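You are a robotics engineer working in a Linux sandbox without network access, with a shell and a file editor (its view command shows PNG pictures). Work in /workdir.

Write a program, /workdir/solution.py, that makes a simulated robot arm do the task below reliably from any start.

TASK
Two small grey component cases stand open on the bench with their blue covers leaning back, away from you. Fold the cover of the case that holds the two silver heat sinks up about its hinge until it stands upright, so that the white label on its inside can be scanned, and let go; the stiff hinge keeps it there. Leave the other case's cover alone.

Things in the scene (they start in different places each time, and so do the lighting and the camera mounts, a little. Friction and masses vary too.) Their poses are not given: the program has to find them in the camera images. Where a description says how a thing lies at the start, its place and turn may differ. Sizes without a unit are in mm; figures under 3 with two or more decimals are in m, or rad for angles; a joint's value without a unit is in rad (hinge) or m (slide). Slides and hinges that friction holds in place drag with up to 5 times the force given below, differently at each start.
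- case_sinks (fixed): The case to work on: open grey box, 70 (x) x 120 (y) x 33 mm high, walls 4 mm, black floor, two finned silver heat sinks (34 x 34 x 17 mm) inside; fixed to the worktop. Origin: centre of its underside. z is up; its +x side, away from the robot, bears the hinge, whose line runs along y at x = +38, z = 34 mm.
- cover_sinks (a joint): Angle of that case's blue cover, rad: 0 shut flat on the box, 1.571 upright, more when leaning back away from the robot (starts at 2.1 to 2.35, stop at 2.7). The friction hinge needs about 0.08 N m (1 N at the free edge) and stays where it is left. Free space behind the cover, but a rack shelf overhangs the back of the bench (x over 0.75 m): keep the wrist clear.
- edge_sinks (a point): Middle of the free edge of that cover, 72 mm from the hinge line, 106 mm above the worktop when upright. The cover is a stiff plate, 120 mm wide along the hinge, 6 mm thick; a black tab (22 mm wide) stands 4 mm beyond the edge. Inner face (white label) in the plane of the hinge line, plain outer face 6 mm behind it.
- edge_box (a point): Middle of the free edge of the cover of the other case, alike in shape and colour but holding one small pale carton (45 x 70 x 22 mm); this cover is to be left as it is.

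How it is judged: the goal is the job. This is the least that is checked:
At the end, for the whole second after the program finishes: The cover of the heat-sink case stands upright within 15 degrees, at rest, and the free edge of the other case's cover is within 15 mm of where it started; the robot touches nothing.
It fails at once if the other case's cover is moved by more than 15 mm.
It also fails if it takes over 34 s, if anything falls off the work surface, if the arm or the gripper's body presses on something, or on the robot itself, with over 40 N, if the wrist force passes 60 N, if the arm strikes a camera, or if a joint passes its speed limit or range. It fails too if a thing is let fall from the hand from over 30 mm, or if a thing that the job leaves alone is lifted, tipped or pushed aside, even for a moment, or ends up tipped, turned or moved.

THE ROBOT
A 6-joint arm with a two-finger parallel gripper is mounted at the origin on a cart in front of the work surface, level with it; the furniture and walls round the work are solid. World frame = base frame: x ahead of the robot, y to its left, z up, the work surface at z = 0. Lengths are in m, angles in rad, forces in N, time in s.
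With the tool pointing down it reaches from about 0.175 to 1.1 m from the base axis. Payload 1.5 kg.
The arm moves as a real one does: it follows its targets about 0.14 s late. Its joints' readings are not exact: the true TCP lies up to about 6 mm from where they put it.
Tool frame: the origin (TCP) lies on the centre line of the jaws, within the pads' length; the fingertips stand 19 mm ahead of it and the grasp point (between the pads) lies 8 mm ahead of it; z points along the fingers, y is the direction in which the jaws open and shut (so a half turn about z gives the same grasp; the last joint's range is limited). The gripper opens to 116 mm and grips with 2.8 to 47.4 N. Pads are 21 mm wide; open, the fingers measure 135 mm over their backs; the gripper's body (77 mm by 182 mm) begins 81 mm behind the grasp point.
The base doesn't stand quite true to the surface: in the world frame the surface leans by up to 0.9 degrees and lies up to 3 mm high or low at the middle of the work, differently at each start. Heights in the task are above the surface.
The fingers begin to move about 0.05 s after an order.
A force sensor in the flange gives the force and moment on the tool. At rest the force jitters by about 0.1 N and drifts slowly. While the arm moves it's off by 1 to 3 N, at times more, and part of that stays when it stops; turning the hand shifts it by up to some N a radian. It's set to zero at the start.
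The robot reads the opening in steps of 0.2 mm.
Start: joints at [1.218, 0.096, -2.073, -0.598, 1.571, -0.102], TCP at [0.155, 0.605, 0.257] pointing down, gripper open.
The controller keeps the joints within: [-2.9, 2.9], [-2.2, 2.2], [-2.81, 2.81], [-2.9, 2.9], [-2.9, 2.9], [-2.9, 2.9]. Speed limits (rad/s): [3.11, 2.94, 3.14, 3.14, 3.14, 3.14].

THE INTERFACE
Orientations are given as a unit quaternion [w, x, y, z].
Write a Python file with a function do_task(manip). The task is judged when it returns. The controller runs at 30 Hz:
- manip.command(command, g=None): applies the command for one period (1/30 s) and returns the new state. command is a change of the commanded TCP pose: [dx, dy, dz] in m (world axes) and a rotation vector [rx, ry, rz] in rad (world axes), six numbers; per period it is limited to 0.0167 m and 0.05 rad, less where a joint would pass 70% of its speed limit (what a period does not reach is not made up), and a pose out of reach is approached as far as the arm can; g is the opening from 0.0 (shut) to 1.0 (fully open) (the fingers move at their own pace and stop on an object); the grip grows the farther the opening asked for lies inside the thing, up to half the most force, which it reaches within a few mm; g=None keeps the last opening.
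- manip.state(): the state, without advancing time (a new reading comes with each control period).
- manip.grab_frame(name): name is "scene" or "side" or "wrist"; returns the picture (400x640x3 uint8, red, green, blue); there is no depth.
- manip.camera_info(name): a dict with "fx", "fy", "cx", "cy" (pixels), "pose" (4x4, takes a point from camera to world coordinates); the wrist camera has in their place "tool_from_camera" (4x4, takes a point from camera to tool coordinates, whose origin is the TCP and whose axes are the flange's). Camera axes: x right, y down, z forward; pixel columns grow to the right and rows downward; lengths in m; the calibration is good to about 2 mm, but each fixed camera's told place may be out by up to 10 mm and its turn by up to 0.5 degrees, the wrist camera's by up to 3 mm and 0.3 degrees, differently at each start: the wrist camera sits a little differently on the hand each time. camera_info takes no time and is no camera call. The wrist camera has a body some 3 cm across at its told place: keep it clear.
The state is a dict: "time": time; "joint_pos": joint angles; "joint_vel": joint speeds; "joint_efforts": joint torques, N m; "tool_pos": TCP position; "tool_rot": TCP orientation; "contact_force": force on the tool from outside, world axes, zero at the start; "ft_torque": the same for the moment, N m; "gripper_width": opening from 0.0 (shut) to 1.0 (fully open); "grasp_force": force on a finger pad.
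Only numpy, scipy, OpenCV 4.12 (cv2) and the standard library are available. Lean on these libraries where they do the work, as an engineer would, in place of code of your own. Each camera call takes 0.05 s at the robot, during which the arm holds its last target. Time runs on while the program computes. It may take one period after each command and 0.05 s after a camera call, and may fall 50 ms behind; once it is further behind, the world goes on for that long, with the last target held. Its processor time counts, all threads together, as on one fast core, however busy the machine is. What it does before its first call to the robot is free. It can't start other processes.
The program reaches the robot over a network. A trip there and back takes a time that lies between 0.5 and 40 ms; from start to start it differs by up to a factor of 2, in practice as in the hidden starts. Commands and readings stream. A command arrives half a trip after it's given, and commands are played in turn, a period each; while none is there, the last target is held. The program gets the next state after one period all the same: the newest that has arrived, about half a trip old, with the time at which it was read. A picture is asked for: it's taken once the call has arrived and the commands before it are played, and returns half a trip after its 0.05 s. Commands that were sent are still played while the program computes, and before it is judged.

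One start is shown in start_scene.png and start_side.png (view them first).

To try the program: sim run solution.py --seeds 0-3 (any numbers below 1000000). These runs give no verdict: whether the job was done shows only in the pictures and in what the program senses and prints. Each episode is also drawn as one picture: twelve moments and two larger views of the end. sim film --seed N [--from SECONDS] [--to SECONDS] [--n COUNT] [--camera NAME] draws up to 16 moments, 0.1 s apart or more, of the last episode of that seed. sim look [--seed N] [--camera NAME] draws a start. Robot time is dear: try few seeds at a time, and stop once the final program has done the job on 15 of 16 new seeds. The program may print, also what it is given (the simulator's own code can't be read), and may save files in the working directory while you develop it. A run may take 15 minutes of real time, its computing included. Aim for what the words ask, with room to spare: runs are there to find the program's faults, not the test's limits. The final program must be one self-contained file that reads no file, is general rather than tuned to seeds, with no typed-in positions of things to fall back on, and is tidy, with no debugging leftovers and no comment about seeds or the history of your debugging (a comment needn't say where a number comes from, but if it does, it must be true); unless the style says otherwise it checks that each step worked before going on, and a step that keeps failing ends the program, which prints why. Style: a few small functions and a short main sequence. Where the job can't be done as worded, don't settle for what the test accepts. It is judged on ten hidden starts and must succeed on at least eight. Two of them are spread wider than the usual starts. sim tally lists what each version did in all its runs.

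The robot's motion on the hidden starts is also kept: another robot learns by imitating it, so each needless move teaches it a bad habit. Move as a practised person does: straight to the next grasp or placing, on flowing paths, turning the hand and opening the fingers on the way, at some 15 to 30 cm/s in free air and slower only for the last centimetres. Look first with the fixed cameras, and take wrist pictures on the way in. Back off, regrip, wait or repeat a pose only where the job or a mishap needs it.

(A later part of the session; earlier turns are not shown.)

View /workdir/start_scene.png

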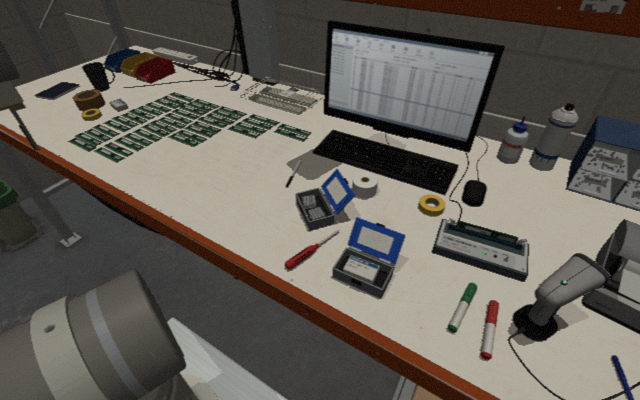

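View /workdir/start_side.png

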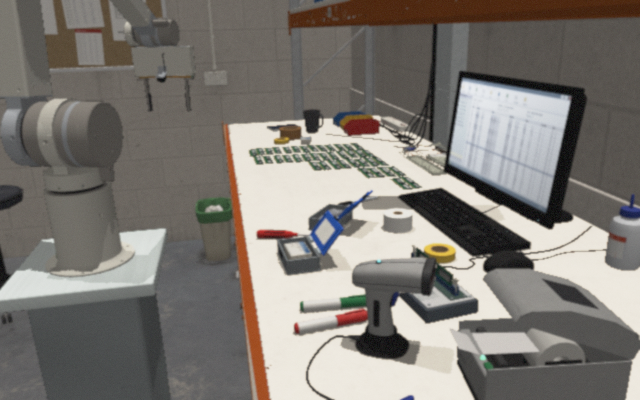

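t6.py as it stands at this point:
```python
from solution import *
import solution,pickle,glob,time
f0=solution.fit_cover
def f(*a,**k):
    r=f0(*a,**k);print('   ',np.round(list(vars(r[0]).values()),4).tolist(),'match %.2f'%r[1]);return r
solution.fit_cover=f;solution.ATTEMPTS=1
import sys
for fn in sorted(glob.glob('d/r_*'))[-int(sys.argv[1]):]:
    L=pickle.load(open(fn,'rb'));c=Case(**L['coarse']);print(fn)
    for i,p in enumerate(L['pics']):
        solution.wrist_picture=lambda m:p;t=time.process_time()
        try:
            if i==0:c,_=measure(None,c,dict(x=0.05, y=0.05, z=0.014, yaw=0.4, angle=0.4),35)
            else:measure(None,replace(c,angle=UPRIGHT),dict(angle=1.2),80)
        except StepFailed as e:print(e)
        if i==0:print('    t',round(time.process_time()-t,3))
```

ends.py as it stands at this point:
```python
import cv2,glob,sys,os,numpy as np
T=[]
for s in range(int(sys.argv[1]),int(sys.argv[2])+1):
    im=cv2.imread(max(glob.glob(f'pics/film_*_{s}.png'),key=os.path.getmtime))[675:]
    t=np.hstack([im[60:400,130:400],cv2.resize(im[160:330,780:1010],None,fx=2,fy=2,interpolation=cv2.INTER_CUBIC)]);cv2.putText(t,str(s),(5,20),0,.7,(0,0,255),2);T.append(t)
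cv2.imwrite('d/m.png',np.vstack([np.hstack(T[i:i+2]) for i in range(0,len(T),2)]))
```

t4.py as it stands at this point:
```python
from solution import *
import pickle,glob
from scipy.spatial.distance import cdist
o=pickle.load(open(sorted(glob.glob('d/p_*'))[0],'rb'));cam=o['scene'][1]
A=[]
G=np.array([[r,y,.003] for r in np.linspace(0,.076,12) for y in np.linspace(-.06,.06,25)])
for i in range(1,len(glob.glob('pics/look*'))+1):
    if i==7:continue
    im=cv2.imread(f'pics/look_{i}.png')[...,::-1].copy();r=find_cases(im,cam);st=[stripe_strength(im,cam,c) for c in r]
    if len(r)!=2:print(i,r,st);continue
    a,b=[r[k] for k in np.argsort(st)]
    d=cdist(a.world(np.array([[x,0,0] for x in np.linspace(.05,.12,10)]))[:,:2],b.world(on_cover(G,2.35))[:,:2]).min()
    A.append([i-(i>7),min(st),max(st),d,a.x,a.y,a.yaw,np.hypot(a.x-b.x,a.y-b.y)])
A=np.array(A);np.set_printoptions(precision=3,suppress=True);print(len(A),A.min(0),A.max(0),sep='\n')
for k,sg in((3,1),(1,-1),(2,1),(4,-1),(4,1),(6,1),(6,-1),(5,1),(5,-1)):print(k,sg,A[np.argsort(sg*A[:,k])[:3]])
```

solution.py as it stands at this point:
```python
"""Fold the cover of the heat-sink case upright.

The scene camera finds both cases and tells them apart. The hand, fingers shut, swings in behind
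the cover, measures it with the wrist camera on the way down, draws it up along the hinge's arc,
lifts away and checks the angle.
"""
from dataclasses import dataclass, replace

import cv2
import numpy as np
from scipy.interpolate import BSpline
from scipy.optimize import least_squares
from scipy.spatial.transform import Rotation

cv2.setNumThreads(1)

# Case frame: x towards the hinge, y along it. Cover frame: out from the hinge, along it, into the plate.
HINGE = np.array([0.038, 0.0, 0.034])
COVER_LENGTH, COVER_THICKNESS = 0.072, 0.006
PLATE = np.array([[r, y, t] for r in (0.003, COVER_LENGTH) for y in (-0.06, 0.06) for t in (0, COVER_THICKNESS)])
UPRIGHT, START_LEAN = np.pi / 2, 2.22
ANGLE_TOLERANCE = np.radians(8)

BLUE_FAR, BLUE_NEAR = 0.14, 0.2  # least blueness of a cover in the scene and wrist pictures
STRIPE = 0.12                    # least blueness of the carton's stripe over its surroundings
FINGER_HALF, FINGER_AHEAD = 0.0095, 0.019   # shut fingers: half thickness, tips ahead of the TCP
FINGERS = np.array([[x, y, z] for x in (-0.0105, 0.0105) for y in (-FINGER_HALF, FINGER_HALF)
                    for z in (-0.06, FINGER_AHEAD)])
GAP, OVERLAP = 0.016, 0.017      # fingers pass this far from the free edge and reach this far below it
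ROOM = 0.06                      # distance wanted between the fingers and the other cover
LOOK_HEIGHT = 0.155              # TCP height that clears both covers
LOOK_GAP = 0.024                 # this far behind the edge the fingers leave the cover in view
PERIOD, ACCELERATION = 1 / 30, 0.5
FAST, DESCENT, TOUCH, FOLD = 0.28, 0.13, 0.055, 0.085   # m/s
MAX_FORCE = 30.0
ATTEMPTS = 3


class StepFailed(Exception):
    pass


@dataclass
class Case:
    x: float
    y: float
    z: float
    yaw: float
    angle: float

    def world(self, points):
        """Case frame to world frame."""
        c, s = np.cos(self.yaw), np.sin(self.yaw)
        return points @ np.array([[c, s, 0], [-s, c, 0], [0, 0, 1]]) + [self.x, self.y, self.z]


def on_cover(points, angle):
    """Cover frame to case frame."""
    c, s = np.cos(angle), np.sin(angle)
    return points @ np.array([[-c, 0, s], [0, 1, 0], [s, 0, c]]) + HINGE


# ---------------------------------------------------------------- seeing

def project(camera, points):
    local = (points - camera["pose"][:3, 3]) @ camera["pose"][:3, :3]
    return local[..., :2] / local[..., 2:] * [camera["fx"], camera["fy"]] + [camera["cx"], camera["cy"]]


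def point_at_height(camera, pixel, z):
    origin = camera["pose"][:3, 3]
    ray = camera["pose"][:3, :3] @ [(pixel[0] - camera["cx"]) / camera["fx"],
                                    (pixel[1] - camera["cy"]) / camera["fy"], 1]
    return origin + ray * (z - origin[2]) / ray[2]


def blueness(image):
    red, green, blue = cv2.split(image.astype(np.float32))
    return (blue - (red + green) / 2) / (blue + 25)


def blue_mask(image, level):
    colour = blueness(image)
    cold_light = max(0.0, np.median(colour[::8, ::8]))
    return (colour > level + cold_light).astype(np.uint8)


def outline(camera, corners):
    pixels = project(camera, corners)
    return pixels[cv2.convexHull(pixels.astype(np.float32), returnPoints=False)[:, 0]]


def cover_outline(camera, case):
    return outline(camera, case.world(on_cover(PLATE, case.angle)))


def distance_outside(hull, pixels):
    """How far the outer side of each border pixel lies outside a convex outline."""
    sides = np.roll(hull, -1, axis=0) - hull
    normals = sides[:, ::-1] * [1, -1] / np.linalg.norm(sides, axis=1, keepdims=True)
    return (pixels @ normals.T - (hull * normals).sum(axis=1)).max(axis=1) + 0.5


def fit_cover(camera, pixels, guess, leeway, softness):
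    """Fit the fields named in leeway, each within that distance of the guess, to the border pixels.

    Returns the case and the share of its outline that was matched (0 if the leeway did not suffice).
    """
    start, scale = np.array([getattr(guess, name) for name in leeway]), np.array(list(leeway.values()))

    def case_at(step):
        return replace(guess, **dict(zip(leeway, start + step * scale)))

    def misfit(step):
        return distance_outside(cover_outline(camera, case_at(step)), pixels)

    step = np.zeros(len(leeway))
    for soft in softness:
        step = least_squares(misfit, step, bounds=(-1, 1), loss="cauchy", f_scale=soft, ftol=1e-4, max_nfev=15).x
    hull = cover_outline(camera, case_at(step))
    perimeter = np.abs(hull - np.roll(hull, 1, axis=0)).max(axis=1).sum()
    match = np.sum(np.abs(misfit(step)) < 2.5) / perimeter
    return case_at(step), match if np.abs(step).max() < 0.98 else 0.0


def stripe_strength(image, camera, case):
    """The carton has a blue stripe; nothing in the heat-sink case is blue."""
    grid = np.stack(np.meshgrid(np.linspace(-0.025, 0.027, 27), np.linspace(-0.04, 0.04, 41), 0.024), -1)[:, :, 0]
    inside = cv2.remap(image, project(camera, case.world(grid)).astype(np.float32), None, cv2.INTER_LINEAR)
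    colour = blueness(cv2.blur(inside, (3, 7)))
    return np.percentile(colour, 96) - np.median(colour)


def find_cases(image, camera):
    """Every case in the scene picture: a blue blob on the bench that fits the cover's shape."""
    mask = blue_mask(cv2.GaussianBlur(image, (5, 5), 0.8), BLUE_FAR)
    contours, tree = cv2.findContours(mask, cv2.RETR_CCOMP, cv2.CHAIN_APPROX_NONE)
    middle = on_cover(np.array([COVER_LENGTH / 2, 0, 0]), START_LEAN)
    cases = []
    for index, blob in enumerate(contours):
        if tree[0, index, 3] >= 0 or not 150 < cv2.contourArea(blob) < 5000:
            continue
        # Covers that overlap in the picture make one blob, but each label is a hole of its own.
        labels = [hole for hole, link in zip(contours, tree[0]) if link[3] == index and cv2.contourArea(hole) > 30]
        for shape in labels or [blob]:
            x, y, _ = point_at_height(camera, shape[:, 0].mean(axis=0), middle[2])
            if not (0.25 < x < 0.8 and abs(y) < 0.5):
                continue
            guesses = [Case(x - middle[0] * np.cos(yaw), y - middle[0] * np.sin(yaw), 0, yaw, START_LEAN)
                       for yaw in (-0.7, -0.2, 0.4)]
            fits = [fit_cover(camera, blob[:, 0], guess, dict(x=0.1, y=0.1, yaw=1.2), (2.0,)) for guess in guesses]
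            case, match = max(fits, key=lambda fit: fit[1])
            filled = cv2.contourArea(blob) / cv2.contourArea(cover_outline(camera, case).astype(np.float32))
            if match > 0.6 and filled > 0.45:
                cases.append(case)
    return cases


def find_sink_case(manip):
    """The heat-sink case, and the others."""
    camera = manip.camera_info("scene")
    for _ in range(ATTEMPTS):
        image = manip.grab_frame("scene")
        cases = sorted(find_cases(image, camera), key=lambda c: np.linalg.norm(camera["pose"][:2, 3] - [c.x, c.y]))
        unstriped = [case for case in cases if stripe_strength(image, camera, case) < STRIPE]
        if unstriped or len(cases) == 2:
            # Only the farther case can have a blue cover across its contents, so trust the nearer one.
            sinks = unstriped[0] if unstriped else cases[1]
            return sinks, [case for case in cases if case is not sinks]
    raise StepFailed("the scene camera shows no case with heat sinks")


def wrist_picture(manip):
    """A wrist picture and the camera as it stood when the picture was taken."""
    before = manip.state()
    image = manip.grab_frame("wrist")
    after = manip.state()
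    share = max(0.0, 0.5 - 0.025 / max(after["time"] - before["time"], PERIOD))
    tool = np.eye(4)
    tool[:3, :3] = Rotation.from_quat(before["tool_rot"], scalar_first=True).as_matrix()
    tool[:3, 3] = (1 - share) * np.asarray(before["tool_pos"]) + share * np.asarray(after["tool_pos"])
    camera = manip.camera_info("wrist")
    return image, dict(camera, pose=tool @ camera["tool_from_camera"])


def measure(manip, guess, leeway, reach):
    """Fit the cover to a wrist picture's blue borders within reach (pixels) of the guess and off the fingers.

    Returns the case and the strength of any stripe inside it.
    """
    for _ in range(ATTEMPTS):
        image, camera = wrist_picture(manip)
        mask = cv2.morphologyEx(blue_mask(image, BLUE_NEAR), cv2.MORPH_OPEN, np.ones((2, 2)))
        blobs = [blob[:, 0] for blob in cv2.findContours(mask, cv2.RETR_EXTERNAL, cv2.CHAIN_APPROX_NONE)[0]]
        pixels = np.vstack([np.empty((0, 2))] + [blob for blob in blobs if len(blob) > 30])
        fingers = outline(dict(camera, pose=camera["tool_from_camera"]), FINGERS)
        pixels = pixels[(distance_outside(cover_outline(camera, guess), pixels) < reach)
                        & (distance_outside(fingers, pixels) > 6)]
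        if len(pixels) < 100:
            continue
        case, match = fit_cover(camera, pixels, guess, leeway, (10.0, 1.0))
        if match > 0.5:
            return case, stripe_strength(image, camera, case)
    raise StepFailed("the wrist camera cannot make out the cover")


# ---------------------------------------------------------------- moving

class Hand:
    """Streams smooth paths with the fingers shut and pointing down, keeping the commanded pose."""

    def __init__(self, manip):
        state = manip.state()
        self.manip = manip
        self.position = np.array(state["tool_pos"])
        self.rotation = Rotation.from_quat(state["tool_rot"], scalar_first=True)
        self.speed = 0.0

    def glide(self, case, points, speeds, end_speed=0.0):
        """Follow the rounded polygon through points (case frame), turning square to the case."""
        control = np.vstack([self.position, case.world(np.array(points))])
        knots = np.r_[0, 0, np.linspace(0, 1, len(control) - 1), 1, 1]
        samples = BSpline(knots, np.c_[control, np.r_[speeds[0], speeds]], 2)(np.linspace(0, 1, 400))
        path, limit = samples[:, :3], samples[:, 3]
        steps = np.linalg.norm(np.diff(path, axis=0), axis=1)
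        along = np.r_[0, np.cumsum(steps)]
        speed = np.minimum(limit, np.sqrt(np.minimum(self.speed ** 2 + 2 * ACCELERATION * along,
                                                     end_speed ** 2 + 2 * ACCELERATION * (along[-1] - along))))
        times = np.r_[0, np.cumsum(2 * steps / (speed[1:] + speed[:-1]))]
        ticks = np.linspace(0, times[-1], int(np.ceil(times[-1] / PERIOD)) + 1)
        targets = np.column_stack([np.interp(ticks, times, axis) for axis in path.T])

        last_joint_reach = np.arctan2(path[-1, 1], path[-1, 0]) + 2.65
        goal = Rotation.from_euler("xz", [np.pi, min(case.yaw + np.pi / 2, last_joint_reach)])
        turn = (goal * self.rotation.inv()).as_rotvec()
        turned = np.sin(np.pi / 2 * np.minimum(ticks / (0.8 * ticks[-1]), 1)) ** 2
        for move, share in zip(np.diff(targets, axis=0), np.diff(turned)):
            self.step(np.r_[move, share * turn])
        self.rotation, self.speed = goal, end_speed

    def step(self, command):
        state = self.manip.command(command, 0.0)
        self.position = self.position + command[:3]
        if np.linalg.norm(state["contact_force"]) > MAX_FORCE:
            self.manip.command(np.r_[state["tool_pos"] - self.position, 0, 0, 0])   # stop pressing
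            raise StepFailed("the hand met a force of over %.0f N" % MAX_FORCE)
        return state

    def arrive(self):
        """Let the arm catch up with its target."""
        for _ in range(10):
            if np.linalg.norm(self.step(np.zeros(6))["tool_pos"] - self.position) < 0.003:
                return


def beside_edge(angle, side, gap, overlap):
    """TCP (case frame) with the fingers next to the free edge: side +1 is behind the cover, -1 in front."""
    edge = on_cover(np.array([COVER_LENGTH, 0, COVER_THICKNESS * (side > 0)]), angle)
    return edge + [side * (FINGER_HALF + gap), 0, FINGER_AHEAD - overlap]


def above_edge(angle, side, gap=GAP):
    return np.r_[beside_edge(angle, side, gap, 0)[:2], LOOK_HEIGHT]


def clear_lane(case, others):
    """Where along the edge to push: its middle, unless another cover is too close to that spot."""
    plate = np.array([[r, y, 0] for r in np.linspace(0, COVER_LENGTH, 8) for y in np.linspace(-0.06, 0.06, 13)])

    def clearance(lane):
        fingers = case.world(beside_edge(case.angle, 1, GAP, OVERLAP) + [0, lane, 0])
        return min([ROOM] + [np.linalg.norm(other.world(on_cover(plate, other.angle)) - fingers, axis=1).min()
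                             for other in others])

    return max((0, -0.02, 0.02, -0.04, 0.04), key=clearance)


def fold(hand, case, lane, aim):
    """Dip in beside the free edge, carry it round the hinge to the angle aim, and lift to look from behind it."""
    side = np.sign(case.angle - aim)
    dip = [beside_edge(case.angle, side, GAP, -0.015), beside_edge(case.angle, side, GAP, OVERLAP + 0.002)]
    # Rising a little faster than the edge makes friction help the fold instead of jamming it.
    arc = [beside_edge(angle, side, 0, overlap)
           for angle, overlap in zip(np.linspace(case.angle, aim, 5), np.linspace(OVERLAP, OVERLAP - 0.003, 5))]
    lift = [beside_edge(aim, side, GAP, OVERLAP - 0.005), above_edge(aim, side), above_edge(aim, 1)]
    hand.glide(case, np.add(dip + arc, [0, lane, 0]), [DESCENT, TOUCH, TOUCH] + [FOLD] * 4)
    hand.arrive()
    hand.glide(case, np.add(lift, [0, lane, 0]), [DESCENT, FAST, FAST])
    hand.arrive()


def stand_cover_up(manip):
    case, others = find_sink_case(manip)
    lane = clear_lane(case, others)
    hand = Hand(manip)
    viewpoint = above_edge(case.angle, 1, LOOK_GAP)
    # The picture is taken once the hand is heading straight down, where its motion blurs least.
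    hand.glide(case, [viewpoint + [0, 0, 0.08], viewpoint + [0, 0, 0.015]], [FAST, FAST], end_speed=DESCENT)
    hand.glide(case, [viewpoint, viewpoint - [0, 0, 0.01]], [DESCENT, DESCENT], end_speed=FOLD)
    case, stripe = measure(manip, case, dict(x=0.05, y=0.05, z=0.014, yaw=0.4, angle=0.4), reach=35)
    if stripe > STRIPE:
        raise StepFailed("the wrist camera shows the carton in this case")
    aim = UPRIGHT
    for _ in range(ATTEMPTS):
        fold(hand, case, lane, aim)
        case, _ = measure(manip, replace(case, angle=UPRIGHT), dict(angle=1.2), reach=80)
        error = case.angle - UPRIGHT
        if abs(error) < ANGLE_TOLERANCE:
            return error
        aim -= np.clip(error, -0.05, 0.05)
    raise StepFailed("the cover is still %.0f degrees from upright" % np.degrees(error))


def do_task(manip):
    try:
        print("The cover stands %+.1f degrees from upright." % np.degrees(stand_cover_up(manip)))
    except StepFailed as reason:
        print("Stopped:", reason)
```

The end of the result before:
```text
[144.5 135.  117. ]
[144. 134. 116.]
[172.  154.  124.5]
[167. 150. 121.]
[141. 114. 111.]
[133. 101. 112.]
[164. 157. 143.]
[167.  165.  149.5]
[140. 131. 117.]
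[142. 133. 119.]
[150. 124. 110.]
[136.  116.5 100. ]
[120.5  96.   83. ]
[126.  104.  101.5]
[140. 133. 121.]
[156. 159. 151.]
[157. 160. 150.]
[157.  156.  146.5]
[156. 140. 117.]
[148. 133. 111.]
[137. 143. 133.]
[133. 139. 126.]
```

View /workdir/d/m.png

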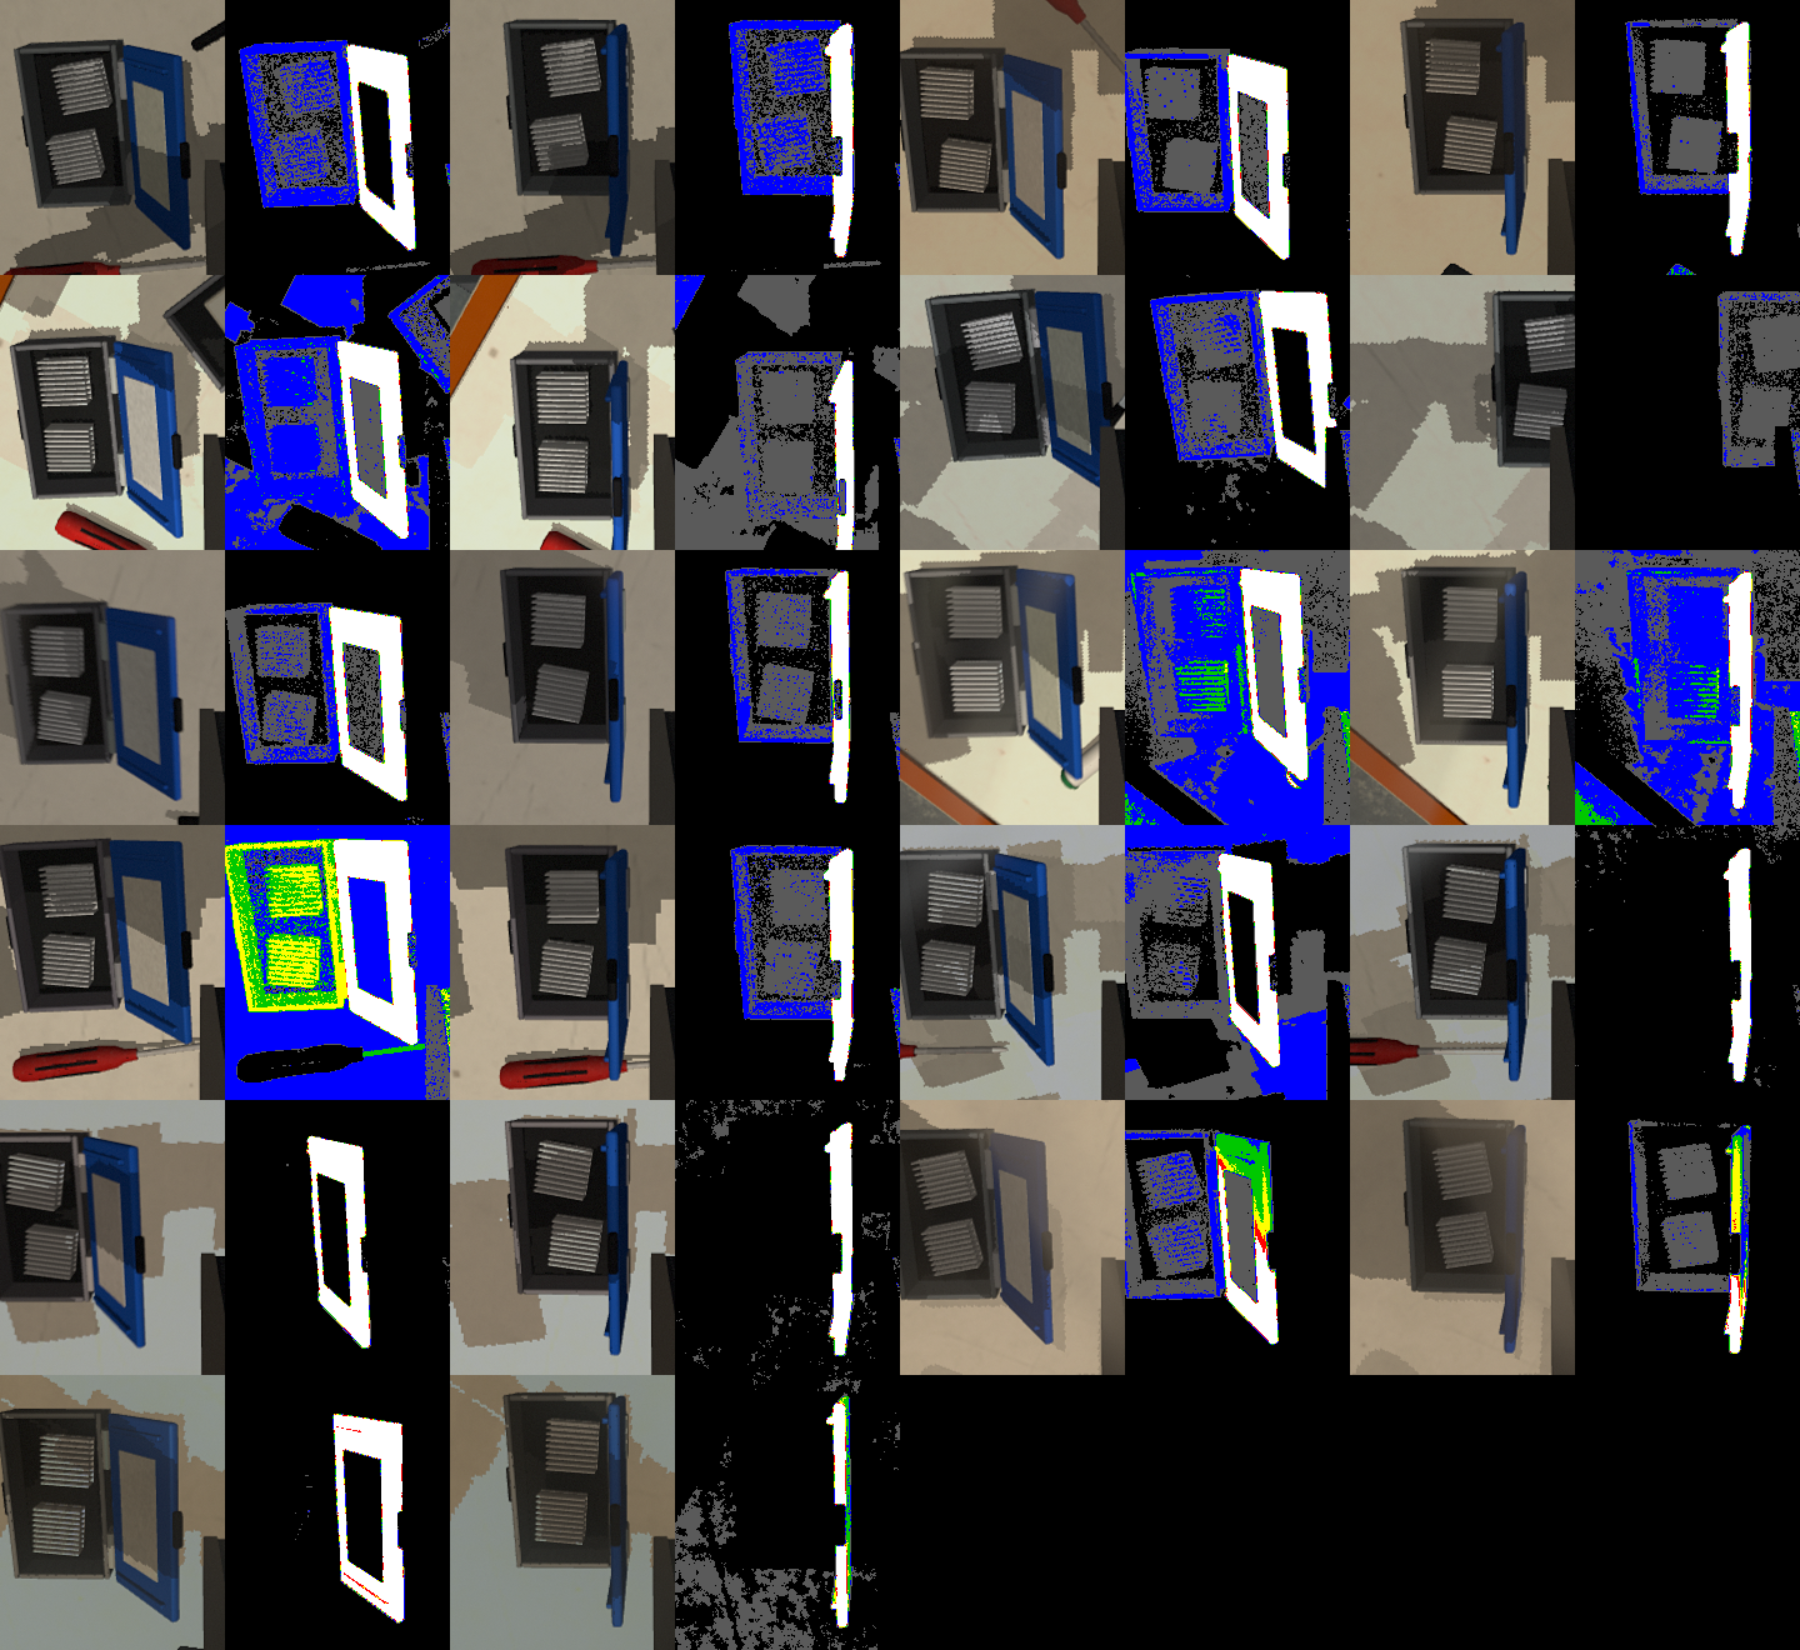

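```bash
cd /workdir; cp solution.py d/v_old.py; python3 - <<'E'
s=open('solution.py').read()
def between(a,b,new):
    global s
    i=s.index(a);j=s.index(b,i);s=s[:i]+new+s[j:]
between("BLUE_FAR,","STRIPE =","BLUE_LEVELS = (0.3, 0.22, 0.16, 0.11)   # glare pales a cover, so ever lower levels of blueness are tried\n")
between("def blueness","def outline(",'''def blueness(image):
    """Blue over red, after balancing the colours on the picture's bright half (the worktop)."""
    sample = image[::8, ::8].reshape(-1, 3)
    white = np.median(sample[sample[:, 1] >= np.median(sample[:, 1])], axis=0)
    red, _, blue = cv2.split(cv2.GaussianBlur(image, (3, 3), 0.7))
    red, blue = red * np.float32(1 / white[0]), blue * np.float32(1 / white[2])
    return (blue - red) / (blue + 0.15)


''')
between("    hull = cover_outline(camera, case_at(step))","    return case_at(step), match",'''    hull = cover_outline(camera, case_at(step))
    ring = np.vstack([np.linspace(a, b, int(np.linalg.norm(b - a) / 2)) for a, b in zip(hull, np.roll(hull, 1, axis=0))])
    match = np.mean(KDTree(pixels).query(ring)[0] < 2.5)
''')
s=s.replace("from scipy.spatial.transform","from scipy.spatial import KDTree\nfrom scipy.spatial.transform")
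s=s.replace("def stripe_strength(image,","def stripe_strength(blue,")
between("    inside = cv2.remap","def find_cases",'''    inside = cv2.remap(blue, project(camera, case.world(grid)).astype(np.float32), None, cv2.INTER_LINEAR)
    inside = cv2.blur(inside, (3, 7))
    return np.percentile(inside, 96) - np.median(inside)


''')
s=s.replace("def find_cases(image, camera)","def find_cases(mask, camera)")
between("    mask = blue_mask(cv2.Gauss","    contours, tree","")
s=s.replace("cv2.findContours(mask, cv2.RETR_CCOMP","cv2.findContours(mask.astype(np.uint8), cv2.RETR_CCOMP")
between("def find_sink_case","def wrist_picture",'''def find_sink_case(manip):
    """The heat-sink case, and the others."""
    camera = manip.camera_info("scene")
    for _ in range(ATTEMPTS):
        blue, cases = blueness(manip.grab_frame("scene")), []
        for level in BLUE_LEVELS:
            if len(cases) < 2:
                cases = max(cases, find_cases(blue > level, camera), key=len)
        cases.sort(key=lambda case: np.linalg.norm(camera["pose"][:2, 3] - [case.x, case.y]))
        unstriped = [case for case in cases if stripe_strength(blue, camera, case) < STRIPE]
        if unstriped or len(cases) == 2:
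            # Only the farther case can have a blue cover across its contents, so trust the nearer one.
            sinks = unstriped[0] if unstriped else cases[1]
            return sinks, [case for case in cases if case is not sinks]
    raise StepFailed("the scene camera shows no case with heat sinks")


''')
between("def measure","# ---------------------------------------------------------------- moving",'''def borders_near(mask, camera, case, reach):
    """The blobs' border pixels within reach (pixels) of the cover, less those along the fingers."""
    mask = cv2.morphologyEx(mask.astype(np.uint8), cv2.MORPH_OPEN, np.ones((3, 3)))
    blobs = cv2.findContours(mask, cv2.RETR_LIST, cv2.CHAIN_APPROX_NONE)[0]
    pixels = np.vstack([np.empty((0, 2))] + [blob[:, 0] for blob in blobs
                                             if len(blob) > 30 and cv2.contourArea(blob, oriented=True) < 0])
    fingers = outline(dict(camera, pose=camera["tool_from_camera"]), FINGERS)
    return pixels[(distance_outside(cover_outline(camera, case), pixels) < reach)
                  & (distance_outside(fingers, pixels) > 6)]


def measure(manip, guess, leeway, reach, least_match):
    """Fit the cover in a wrist picture; returns the case and the strength of any stripe inside it."""
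    for _ in range(ATTEMPTS):
        image, camera = wrist_picture(manip)
        blue, best = blueness(image), (guess, 0.0)
        for level in BLUE_LEVELS:
            pixels = borders_near(blue > level, camera, guess, reach)
            if len(pixels) > 100:
                best = max(best, fit_cover(camera, pixels, guess, leeway, (10.0, 1.0)), key=lambda fit: fit[1])
            if best[1] > 0.8:
                break
        if best[1] > least_match:
            return best[0], stripe_strength(blue, camera, best[0])
    raise StepFailed("the wrist camera cannot make out the cover")


''')
s=s.replace("angle=0.4), reach=35)","angle=0.4),\n                           reach=35, least_match=0.55)").replace("reach=80)","reach=80, least_match=0.3)")
open('solution.py','w').write(s)
E
cat > t6.py <<'E'
from solution import *
import solution,pickle,glob,time,sys
f0=solution.fit_cover;M=[]
def f(*a,**k):
    r=f0(*a,**k);M.append(round(float(r[1]),2));return r
solution.fit_cover=f;solution.ATTEMPTS=1
rng=np.random.default_rng(0);yy,xx=np.mgrid[:400,:640]
def glare(im,k,c):
    w=np.percentile(im.reshape(-1,3),75,axis=0);a=k*np.exp(-((xx-c[0])**2+(yy-c[1])**2)/2/70**2)[...,None]
    return np.clip(im*(1-a)+a*w*1.05+rng.normal(0,1,im.shape),0,255).astype(np.uint8)
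for fn in sorted(glob.glob('d/r_*'))[-int(sys.argv[1]):]:
  L=pickle.load(open(fn,'rb'));print(fn)
  for k in (0,.3,.45):
    c=Case(**L['coarse']);out='  %.2f'%k;cen=(rng.uniform(240,320),rng.uniform(130,300))
    for i in (0,-1):
        p=L['pics'][i];p=(glare(p[0],k,cen),p[1]) if k else p
        solution.wrist_picture=lambda m:p;M.clear();t=time.process_time()
        try:
            if i==0:c,st=measure(None,c,dict(x=0.05, y=0.05, z=0.014, yaw=0.4, angle=0.4),35,.55);out+=' %s st%.2f'%(np.round(list(vars(c).values()),3).tolist(),st)
            else:out+=' | %.3f'%measure(None,replace(c,angle=UPRIGHT),dict(angle=1.2),80,.3)[0].angle
        except StepFailed as e:out+=' FAIL'
        out+=' %s %.0fms'%(M,1000*(time.process_time()-t))
    print(out)
E
python3 t6.py 13
cat > t4.py <<'E'
from solution import *
import pickle,glob,time
cam=pickle.load(open(sorted(glob.glob('d/p_*'))[0],'rb'))['scene'][1]
import importlib.util,sys
sys.path.insert(0,'d');import v_old
class M:
    def camera_info(s,n):return cam
    def grab_frame(s,n):return im
A=[]
for i in range(1,112):
    if i==7:continue
    im=cv2.imread(f'pics/look_{i}.png')[...,::-1].copy();t=time.process_time();a,o=find_sink_case(M());t=time.process_time()-t
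    b,_=v_old.find_sink_case(M());B=blueness(im)
    if len(o)!=1:print(i,a,o);continue
    A.append([i,stripe_strength(B,cam,a),stripe_strength(B,cam,o[0]),np.hypot(a.x-b.x,a.y-b.y),t]+[len(find_cases(B>l,cam)) for l in BLUE_LEVELS])
A=np.array(A);np.set_printoptions(precision=3,suppress=True);print(len(A),np.percentile(A,[0,5,50,95,100],axis=0),sep='\n')
E
python3 t4.py
```

```text
d/r_1799215206593.pkl
  0.00 [0.517, 0.163, 0.004, -0.192, 2.128] st0.01 [0.94] 34ms | 1.566 [0.9] 13ms
  0.30 [0.517, 0.162, 0.003, -0.192, 2.123] st0.03 [0.94] 28ms | 1.563 [0.92] 13ms
  0.45 [0.518, 0.162, 0.002, -0.19, 2.104] st0.02 [0.85] 29ms | 1.553 [0.73, 0.91] 21ms
d/r_1799215207642.pkl
  0.00 [0.513, -0.147, 0.001, 0.783, 2.171] st0.02 [0.93] 23ms | 1.529 [0.86] 13ms
  0.30 [0.514, -0.147, -0.0, 0.781, 2.164] st0.02 [0.93] 20ms | 1.527 [0.51, 0.82] 25ms
  0.45 [0.514, -0.147, 0.001, 0.781, 2.165] st0.02 [0.76, 0.93] 54ms | 1.525 [0.33, 0.54, 0.79, 0.91] 43ms
d/r_1799215594418.pkl
  0.00 [0.437, -0.024, -0.001, 0.585, 2.17] st0.01 [0.94] 22ms | 1.562 [0.79, 0.79, 0.8] 26ms
  0.30 [0.437, -0.025, -0.003, 0.584, 2.165] st0.01 [0.94] 26ms | 1.563 [0.8, 0.81] 22ms
  0.45 [0.438, -0.025, -0.002, 0.587, 2.161] st0.01 [0.0, 0.93] 61ms | 1.561 [0.43, 0.59, 0.8, 0.82] 34ms
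d/r_1799215619608.pkl
  0.00 [0.54, -0.124, 0.004, 0.976, 2.091] st0.01 [0.94] 20ms | 1.652 [0.44, 0.47, 0.48, 0.53] 44ms
  0.30 [0.541, -0.124, 0.003, 0.978, 2.08] st0.02 [0.93] 30ms | 1.650 [0.43, 0.44, 0.46, 0.5] 40ms
  0.45 [0.54, -0.124, 0.003, 0.977, 2.086] st0.01 [0.0, 0.93] 52ms | 1.652 [0.42, 0.43, 0.46, 0.49] 43ms
d/r_1799215646994.pkl
  0.00 [0.597, 0.299, 0.003, -0.595, 2.171] st0.01 [0.78, 0.78, 0.77, 0.78] 64ms | 1.548 [0.26, 0.35, 0.35, 0.36] 47ms
  0.30 [0.597, 0.299, 0.004, -0.595, 2.167] st0.02 [0.76, 0.77, 0.77, 0.77] 79ms | 1.544 [0.26, 0.36, 0.36, 0.36] 47ms
  0.45 [0.597, 0.299, 0.004, -0.593, 2.17] st0.03 [0.76, 0.76, 0.77, 0.77] 92ms | 1.544 [0.26, 0.26, 0.36, 0.36] 42ms
d/r_1799215697241.pkl
  0.00 [0.489, 0.288, 0.001, 0.383, 2.307] st0.02 [0.94] 24ms | 1.590 [0.91] 10ms
  0.30 [0.489, 0.287, -0.0, 0.384, 2.294] st0.02 [0.94] 23ms | 1.585 [0.9] 13ms
  0.45 [0.49, 0.287, -0.001, 0.386, 2.281] st0.02 [0.94] 22ms | 1.577 [0.89] 12ms
d/r_1799215722017.pkl
  0.00 [0.453, -0.224, -0.009, -0.795, 2.082] st0.01 [0.0, 0.81] 43ms | 2.247 [0.92] 11ms
  0.30 [0.453, -0.223, -0.011, -0.814, 2.094] st0.01 [0.0, 0.0, 0.0, 0.81] 110ms | 2.251 [0.73, 0.84] 26ms
  0.45 [0.453, -0.224, -0.008, -0.797, 2.088] st0.01 [0.0, 0.0, 0.0, 0.79] 110ms | 2.244 [0.51, 0.87] 26ms
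d/r_1799215834889.pkl
  0.00 [0.452, -0.225, -0.007, -0.783, 2.094] st0.01 [0.91] 27ms | 1.529 [0.85] 11ms
  0.30 [0.452, -0.225, -0.006, -0.782, 2.089] st0.01 [0.44, 0.84] 59ms | 1.526 [0.64, 0.81] 23ms
  0.45 [0.452, -0.225, -0.006, -0.781, 2.09] st0.01 [0.0, 0.61, 0.88] 87ms | 1.527 [0.25, 0.44, 0.74, 0.84] 39ms
d/r_1799215853222.pkl
  0.00 [0.453, 0.118, -0.001, 0.011, 2.261] st0.02 [0.94] 20ms | 1.544 [0.92] 10ms
  0.30 [0.453, 0.118, -0.002, 0.01, 2.251] st0.02 [0.94] 22ms | 1.541 [0.91] 13ms
  0.45 [0.451, 0.118, -0.013, 0.007, 2.286] st0.02 [0.9] 27ms | 1.558 [0.73, 0.89] 18ms
d/r_1799215854446.pkl
  0.00 [0.541, 0.047, -0.005, -0.352, 2.09] st0.03 [0.93] 21ms | 1.549 [0.92] 11ms
  0.30 [0.541, 0.047, -0.005, -0.351, 2.087] st0.02 [0.79, 0.93] 46ms | 1.550 [0.69, 0.92] 20ms
  0.45 [0.541, 0.047, -0.005, -0.351, 2.09] st0.02 [0.64, 0.78, 0.93] 82ms | 1.549 [0.6, 0.71, 0.92] 25ms
d/r_1799215854723.pkl
  0.00 [0.465, 0.195, -0.002, 0.126, 2.137] st0.03 [0.93] 22ms | 1.543 [0.92] 10ms
  0.30 [0.465, 0.194, -0.003, 0.13, 2.12] st0.02 [0.82] 27ms | 1.537 [0.61, 0.92] 26ms
  0.45 [0.464, 0.195, -0.004, 0.125, 2.136] st0.03 [0.0, 0.93] 50ms | 1.546 [0.59, 0.7, 0.84] 27ms
d/r_1799215966099.pkl
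  0.00 [0.528, -0.088, -0.0, 0.45, 2.153] st0.02 [0.0, 0.0, 0.0, 0.85] 112ms | 1.585 [0.26, 0.4, 0.52, 0.72] 29ms
  0.30 [0.528, -0.088, -0.002, 0.45, 2.143] st0.02 [0.0, 0.0, 0.0, 0.92] 104ms | 1.582 [0.43, 0.53] 24ms
  0.45 FAIL [0.52, 0.0, 0.0] 91ms | 1.524 [0.22, 0.26, 0.35] 31ms
d/r_1799215968169.pkl
  0.00 [0.477, -0.149, -0.003, 0.278, 2.222] st0.03 [0.93] 20ms | 1.565 [0.46, 0.47, 0.52, 0.9] 32ms
  0.30 [0.476, -0.15, -0.012, 0.279, 2.234] st0.04 [0.0, 0.87] 84ms | 1.576 [0.27, 0.46, 0.48, 0.58] 32ms
  0.45 [0.476, -0.151, -0.013, 0.282, 2.239] st0.04 [0.0, 0.49, 0.89] 93ms | 1.581 [0.17, 0.27, 0.45, 0.57] 33ms
110
[[  1.      0.006   0.182   0.      0.025   1.      2.      2.      2.   ]
 [  6.9     0.008   0.201   0.      0.038   2.      2.      2.      2.   ]
 [ 56.5     0.015   0.263   0.001   0.053   2.      2.      2.      2.   ]
 [105.55    0.03    0.294   0.002   0.096   2.      2.      2.      2.   ]
 [111.      0.042   0.65    0.003   0.126   2.      2.      2.      3.   ]]
```

```bash
cd /workdir; sim run solution.py --seeds 301-302 | grep -v drawn; sim run solution.py --seeds 400-407 | grep -v -e drawn -e printed; python3 ends.py 400 407
```

View /workdir/d/m.png

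```text
seed 301: ran (7.25 s, 0.05 s of it while the program computed)
  peaks (forces smoothed over 0.04 s; joint_speed as a share of its limit): {'wrist_N': 4.36, 'joint_speed': 0.31}
  printed:
    The cover stands -2.1 degrees from upright.
seed 302: ran (7.47 s)
  peaks (forces smoothed over 0.04 s; joint_speed as a share of its limit): {'wrist_N': 5.92, 'joint_speed': 0.29}
  printed:
    The cover stands -1.3 degrees from upright.
2 run
seed 400: ran (7.59 s)
  peaks (forces smoothed over 0.04 s; joint_speed as a share of its limit): {'wrist_N': 4.05, 'joint_speed': 0.26}
    The cover stands -0.6 degrees from upright.
seed 401: ran (6.49 s)
  peaks (forces smoothed over 0.04 s; joint_speed as a share of its limit): {'wrist_N': 4.59, 'joint_speed': 0.25}
    The cover stands -1.8 degrees from upright.
seed 402: ran (7.37 s)
  peaks (forces smoothed over 0.04 s; joint_speed as a share of its limit): {'wrist_N': 3.62, 'joint_speed': 0.21}
    The cover stands -1.6 degrees from upright.
seed 403: ran (7.47 s)
  peaks (forces smoothed over 0.04 s; joint_speed as a share of its limit): {'wrist_N': 3.07, 'joint_speed': 0.27}
    The cover stands +0.3 degrees from upright.
seed 404: ran (7.09 s)
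  peaks (forces smoothed over 0.04 s; joint_speed as a share of its limit): {'wrist_N': 7.1, 'joint_speed': 0.26}
    The cover stands +1.5 degrees from upright.
seed 405: ran (7.59 s)
  peaks (forces smoothed over 0.04 s; joint_speed as a share of its limit): {'wrist_N': 5.18, 'joint_speed': 0.23}
    The cover stands -0.6 degrees from upright.
seed 406: ran (7.07 s)
  peaks (forces smoothed over 0.04 s; joint_speed as a share of its limit): {'wrist_N': 6.26, 'joint_speed': 0.21}
    The cover stands +0.1 degrees from upright.
seed 407: ran (6.97 s)
  peaks (forces smoothed over 0.04 s; joint_speed as a share of its limit): {'wrist_N': 5.82, 'joint_speed': 0.18}
    The cover stands -1.7 degrees from upright.
8 run
```

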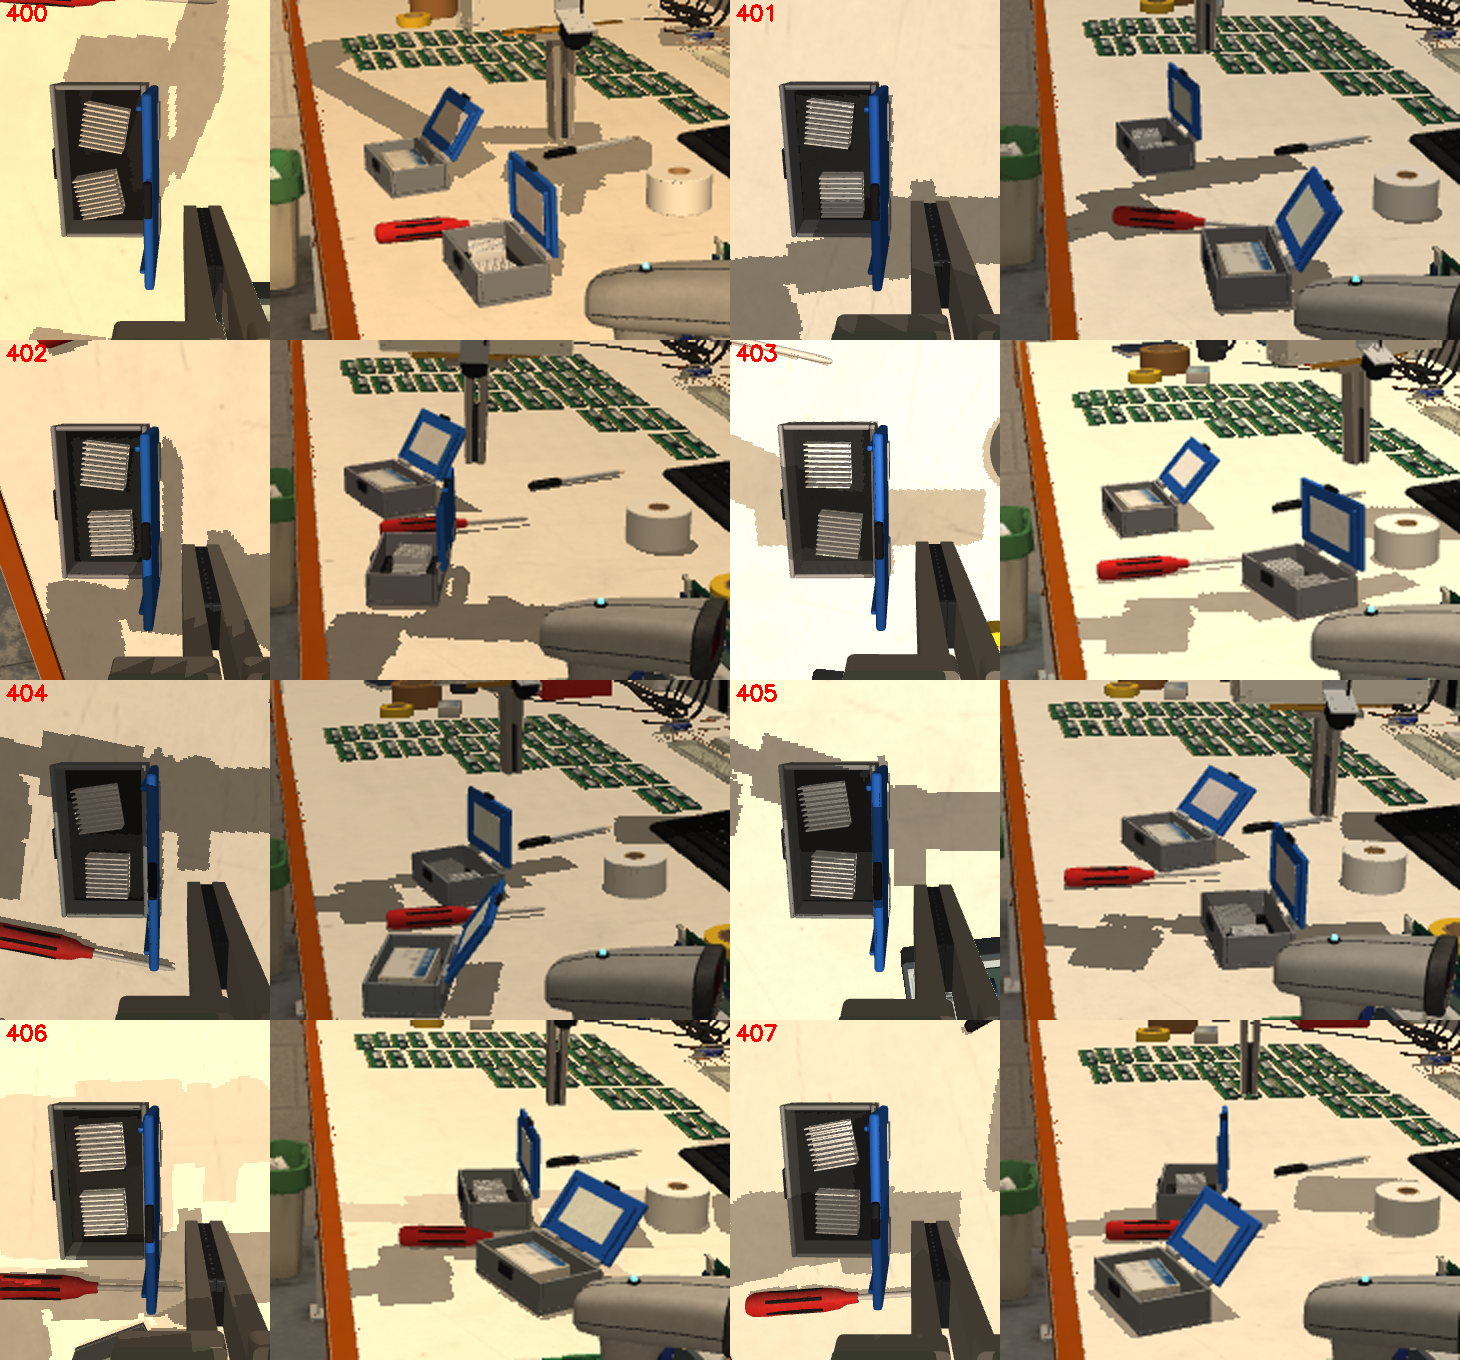

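```bash
cd /workdir; sim run solution.py --seeds 408-415 | grep -v -e drawn -e printed; python3 ends.py 408 415; sim tally; awk 'length>122' solution.py
```

View /workdir/d/m.png

```text
seed 408: ran (7.29 s)
  peaks (forces smoothed over 0.04 s; joint_speed as a share of its limit): {'wrist_N': 8.87, 'joint_speed': 0.17}
    The cover stands -4.1 degrees from upright.
seed 409: ran (6.76 s)
  peaks (forces smoothed over 0.04 s; joint_speed as a share of its limit): {'wrist_N': 5.03, 'joint_speed': 0.26}
    The cover stands -0.7 degrees from upright.
seed 410: ran (6.62 s)
  peaks (forces smoothed over 0.04 s; joint_speed as a share of its limit): {'wrist_N': 8.84, 'joint_speed': 0.31}
    The cover stands -1.5 degrees from upright.
seed 411: ran (7.52 s)
  peaks (forces smoothed over 0.04 s; joint_speed as a share of its limit): {'wrist_N': 4.78, 'joint_speed': 0.29}
    The cover stands -1.5 degrees from upright.
seed 412: ran (6.64 s)
  peaks (forces smoothed over 0.04 s; joint_speed as a share of its limit): {'wrist_N': 9.36, 'joint_speed': 0.17}
    The cover stands -3.2 degrees from upright.
seed 413: ran (6.8 s)
  peaks (forces smoothed over 0.04 s; joint_speed as a share of its limit): {'wrist_N': 6.69, 'joint_speed': 0.16}
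    The cover stands -3.3 degrees from upright.
seed 414: ran (6.6 s)
  peaks (forces smoothed over 0.04 s; joint_speed as a share of its limit): {'wrist_N': 5.27, 'joint_speed': 0.22}
    The cover stands -2.6 degrees from upright.
seed 415: ran (6.9 s)
  peaks (forces smoothed over 0.04 s; joint_speed as a share of its limit): {'wrist_N': 5.08, 'joint_speed': 0.26}
    The cover stands -2.8 degrees from upright.
8 run
version 1, probe.py: 1 runs, on seeds 0; peak wrist force 0 N, highest fall 0 mm, largest shift of a thing to be left alone 1 mm
version 2, probe.py: 1 runs, on seeds 0; peak wrist force 1 N, highest fall 0 mm, largest shift of a thing to be left alone 2 mm
version 3, dbg.py: 2 runs, on seeds 0-1; peak wrist force 9 N, highest fall 0 mm, largest shift of a thing to be left alone 2 mm
version 4, dbg.py: 1 runs, on seeds 101; peak wrist force 4 N, highest fall 0 mm, largest shift of a thing to be left alone 0 mm
version 5, inj.py: 1 runs, on seeds 73; peak wrist force 10 N, highest fall 0 mm, largest shift of a thing to be left alone 1 mm
version 6, inj.py: 1 runs, on seeds 28; peak wrist force 8 N, highest fall 0 mm, largest shift of a thing to be left alone 2 mm
version 7, inj.py: 1 runs, on seeds 76; peak wrist force 4 N, highest fall 0 mm, largest shift of a thing to be left alone 2 mm
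version 8, inj.py: 1 runs, on seeds 19; peak wrist force 20 N, highest fall 0 mm, largest shift of a thing to be left alone 0 mm
version 9, dbg.py: 4 runs, on seeds 19,200-202; peak wrist force 9 N, highest fall 0 mm, largest shift of a thing to be left alone 2 mm
version 10, solution.py: 8 runs, on seeds 300-307; peak wrist force 13 N, highest fall 0 mm, largest shift of a thing to be left alone 2 mm
version 11, dbg.py: 2 runs, on seeds 301-302; peak wrist force 13 N, highest fall 0 mm, largest shift of a thing to be left alone 2 mm
version 12, solution.py as it stands: 18 runs, on seeds 301-302,400-415; peak wrist force 9 N, highest fall 0 mm, largest shift of a thing to be left alone 2 mm
```

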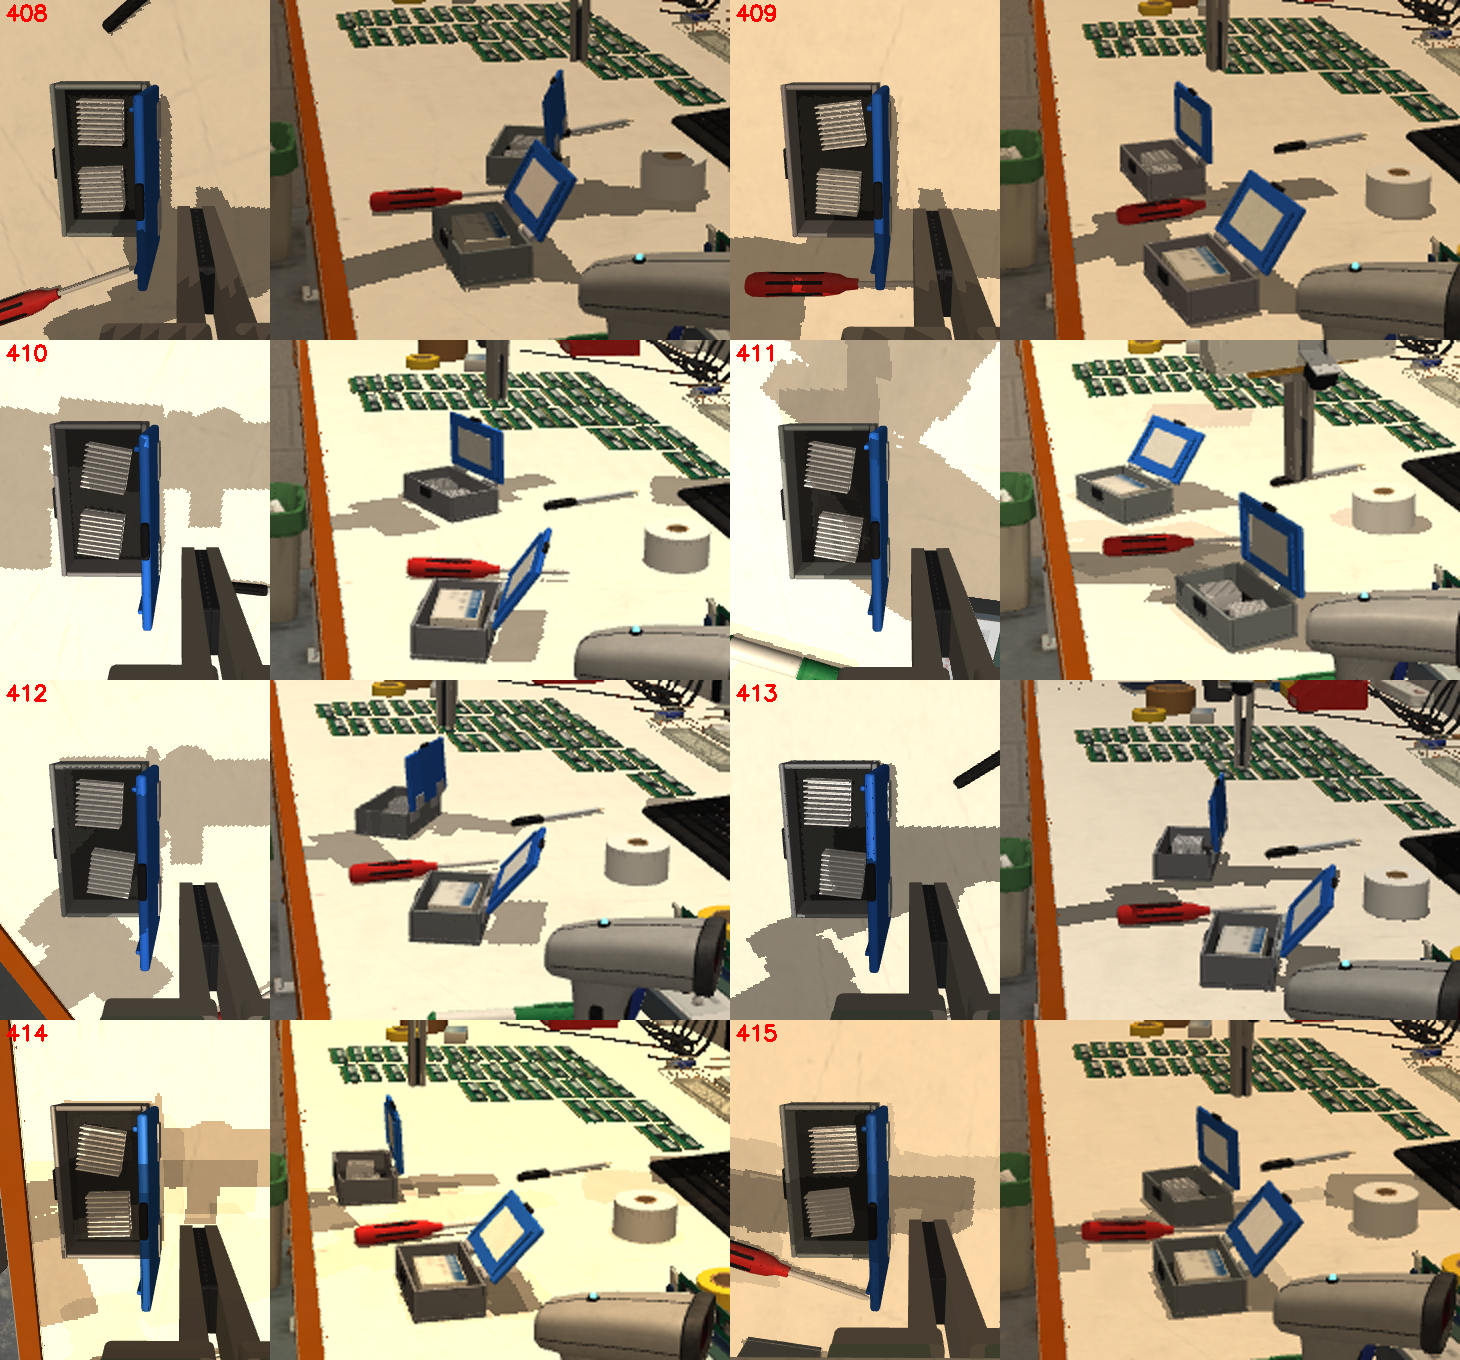

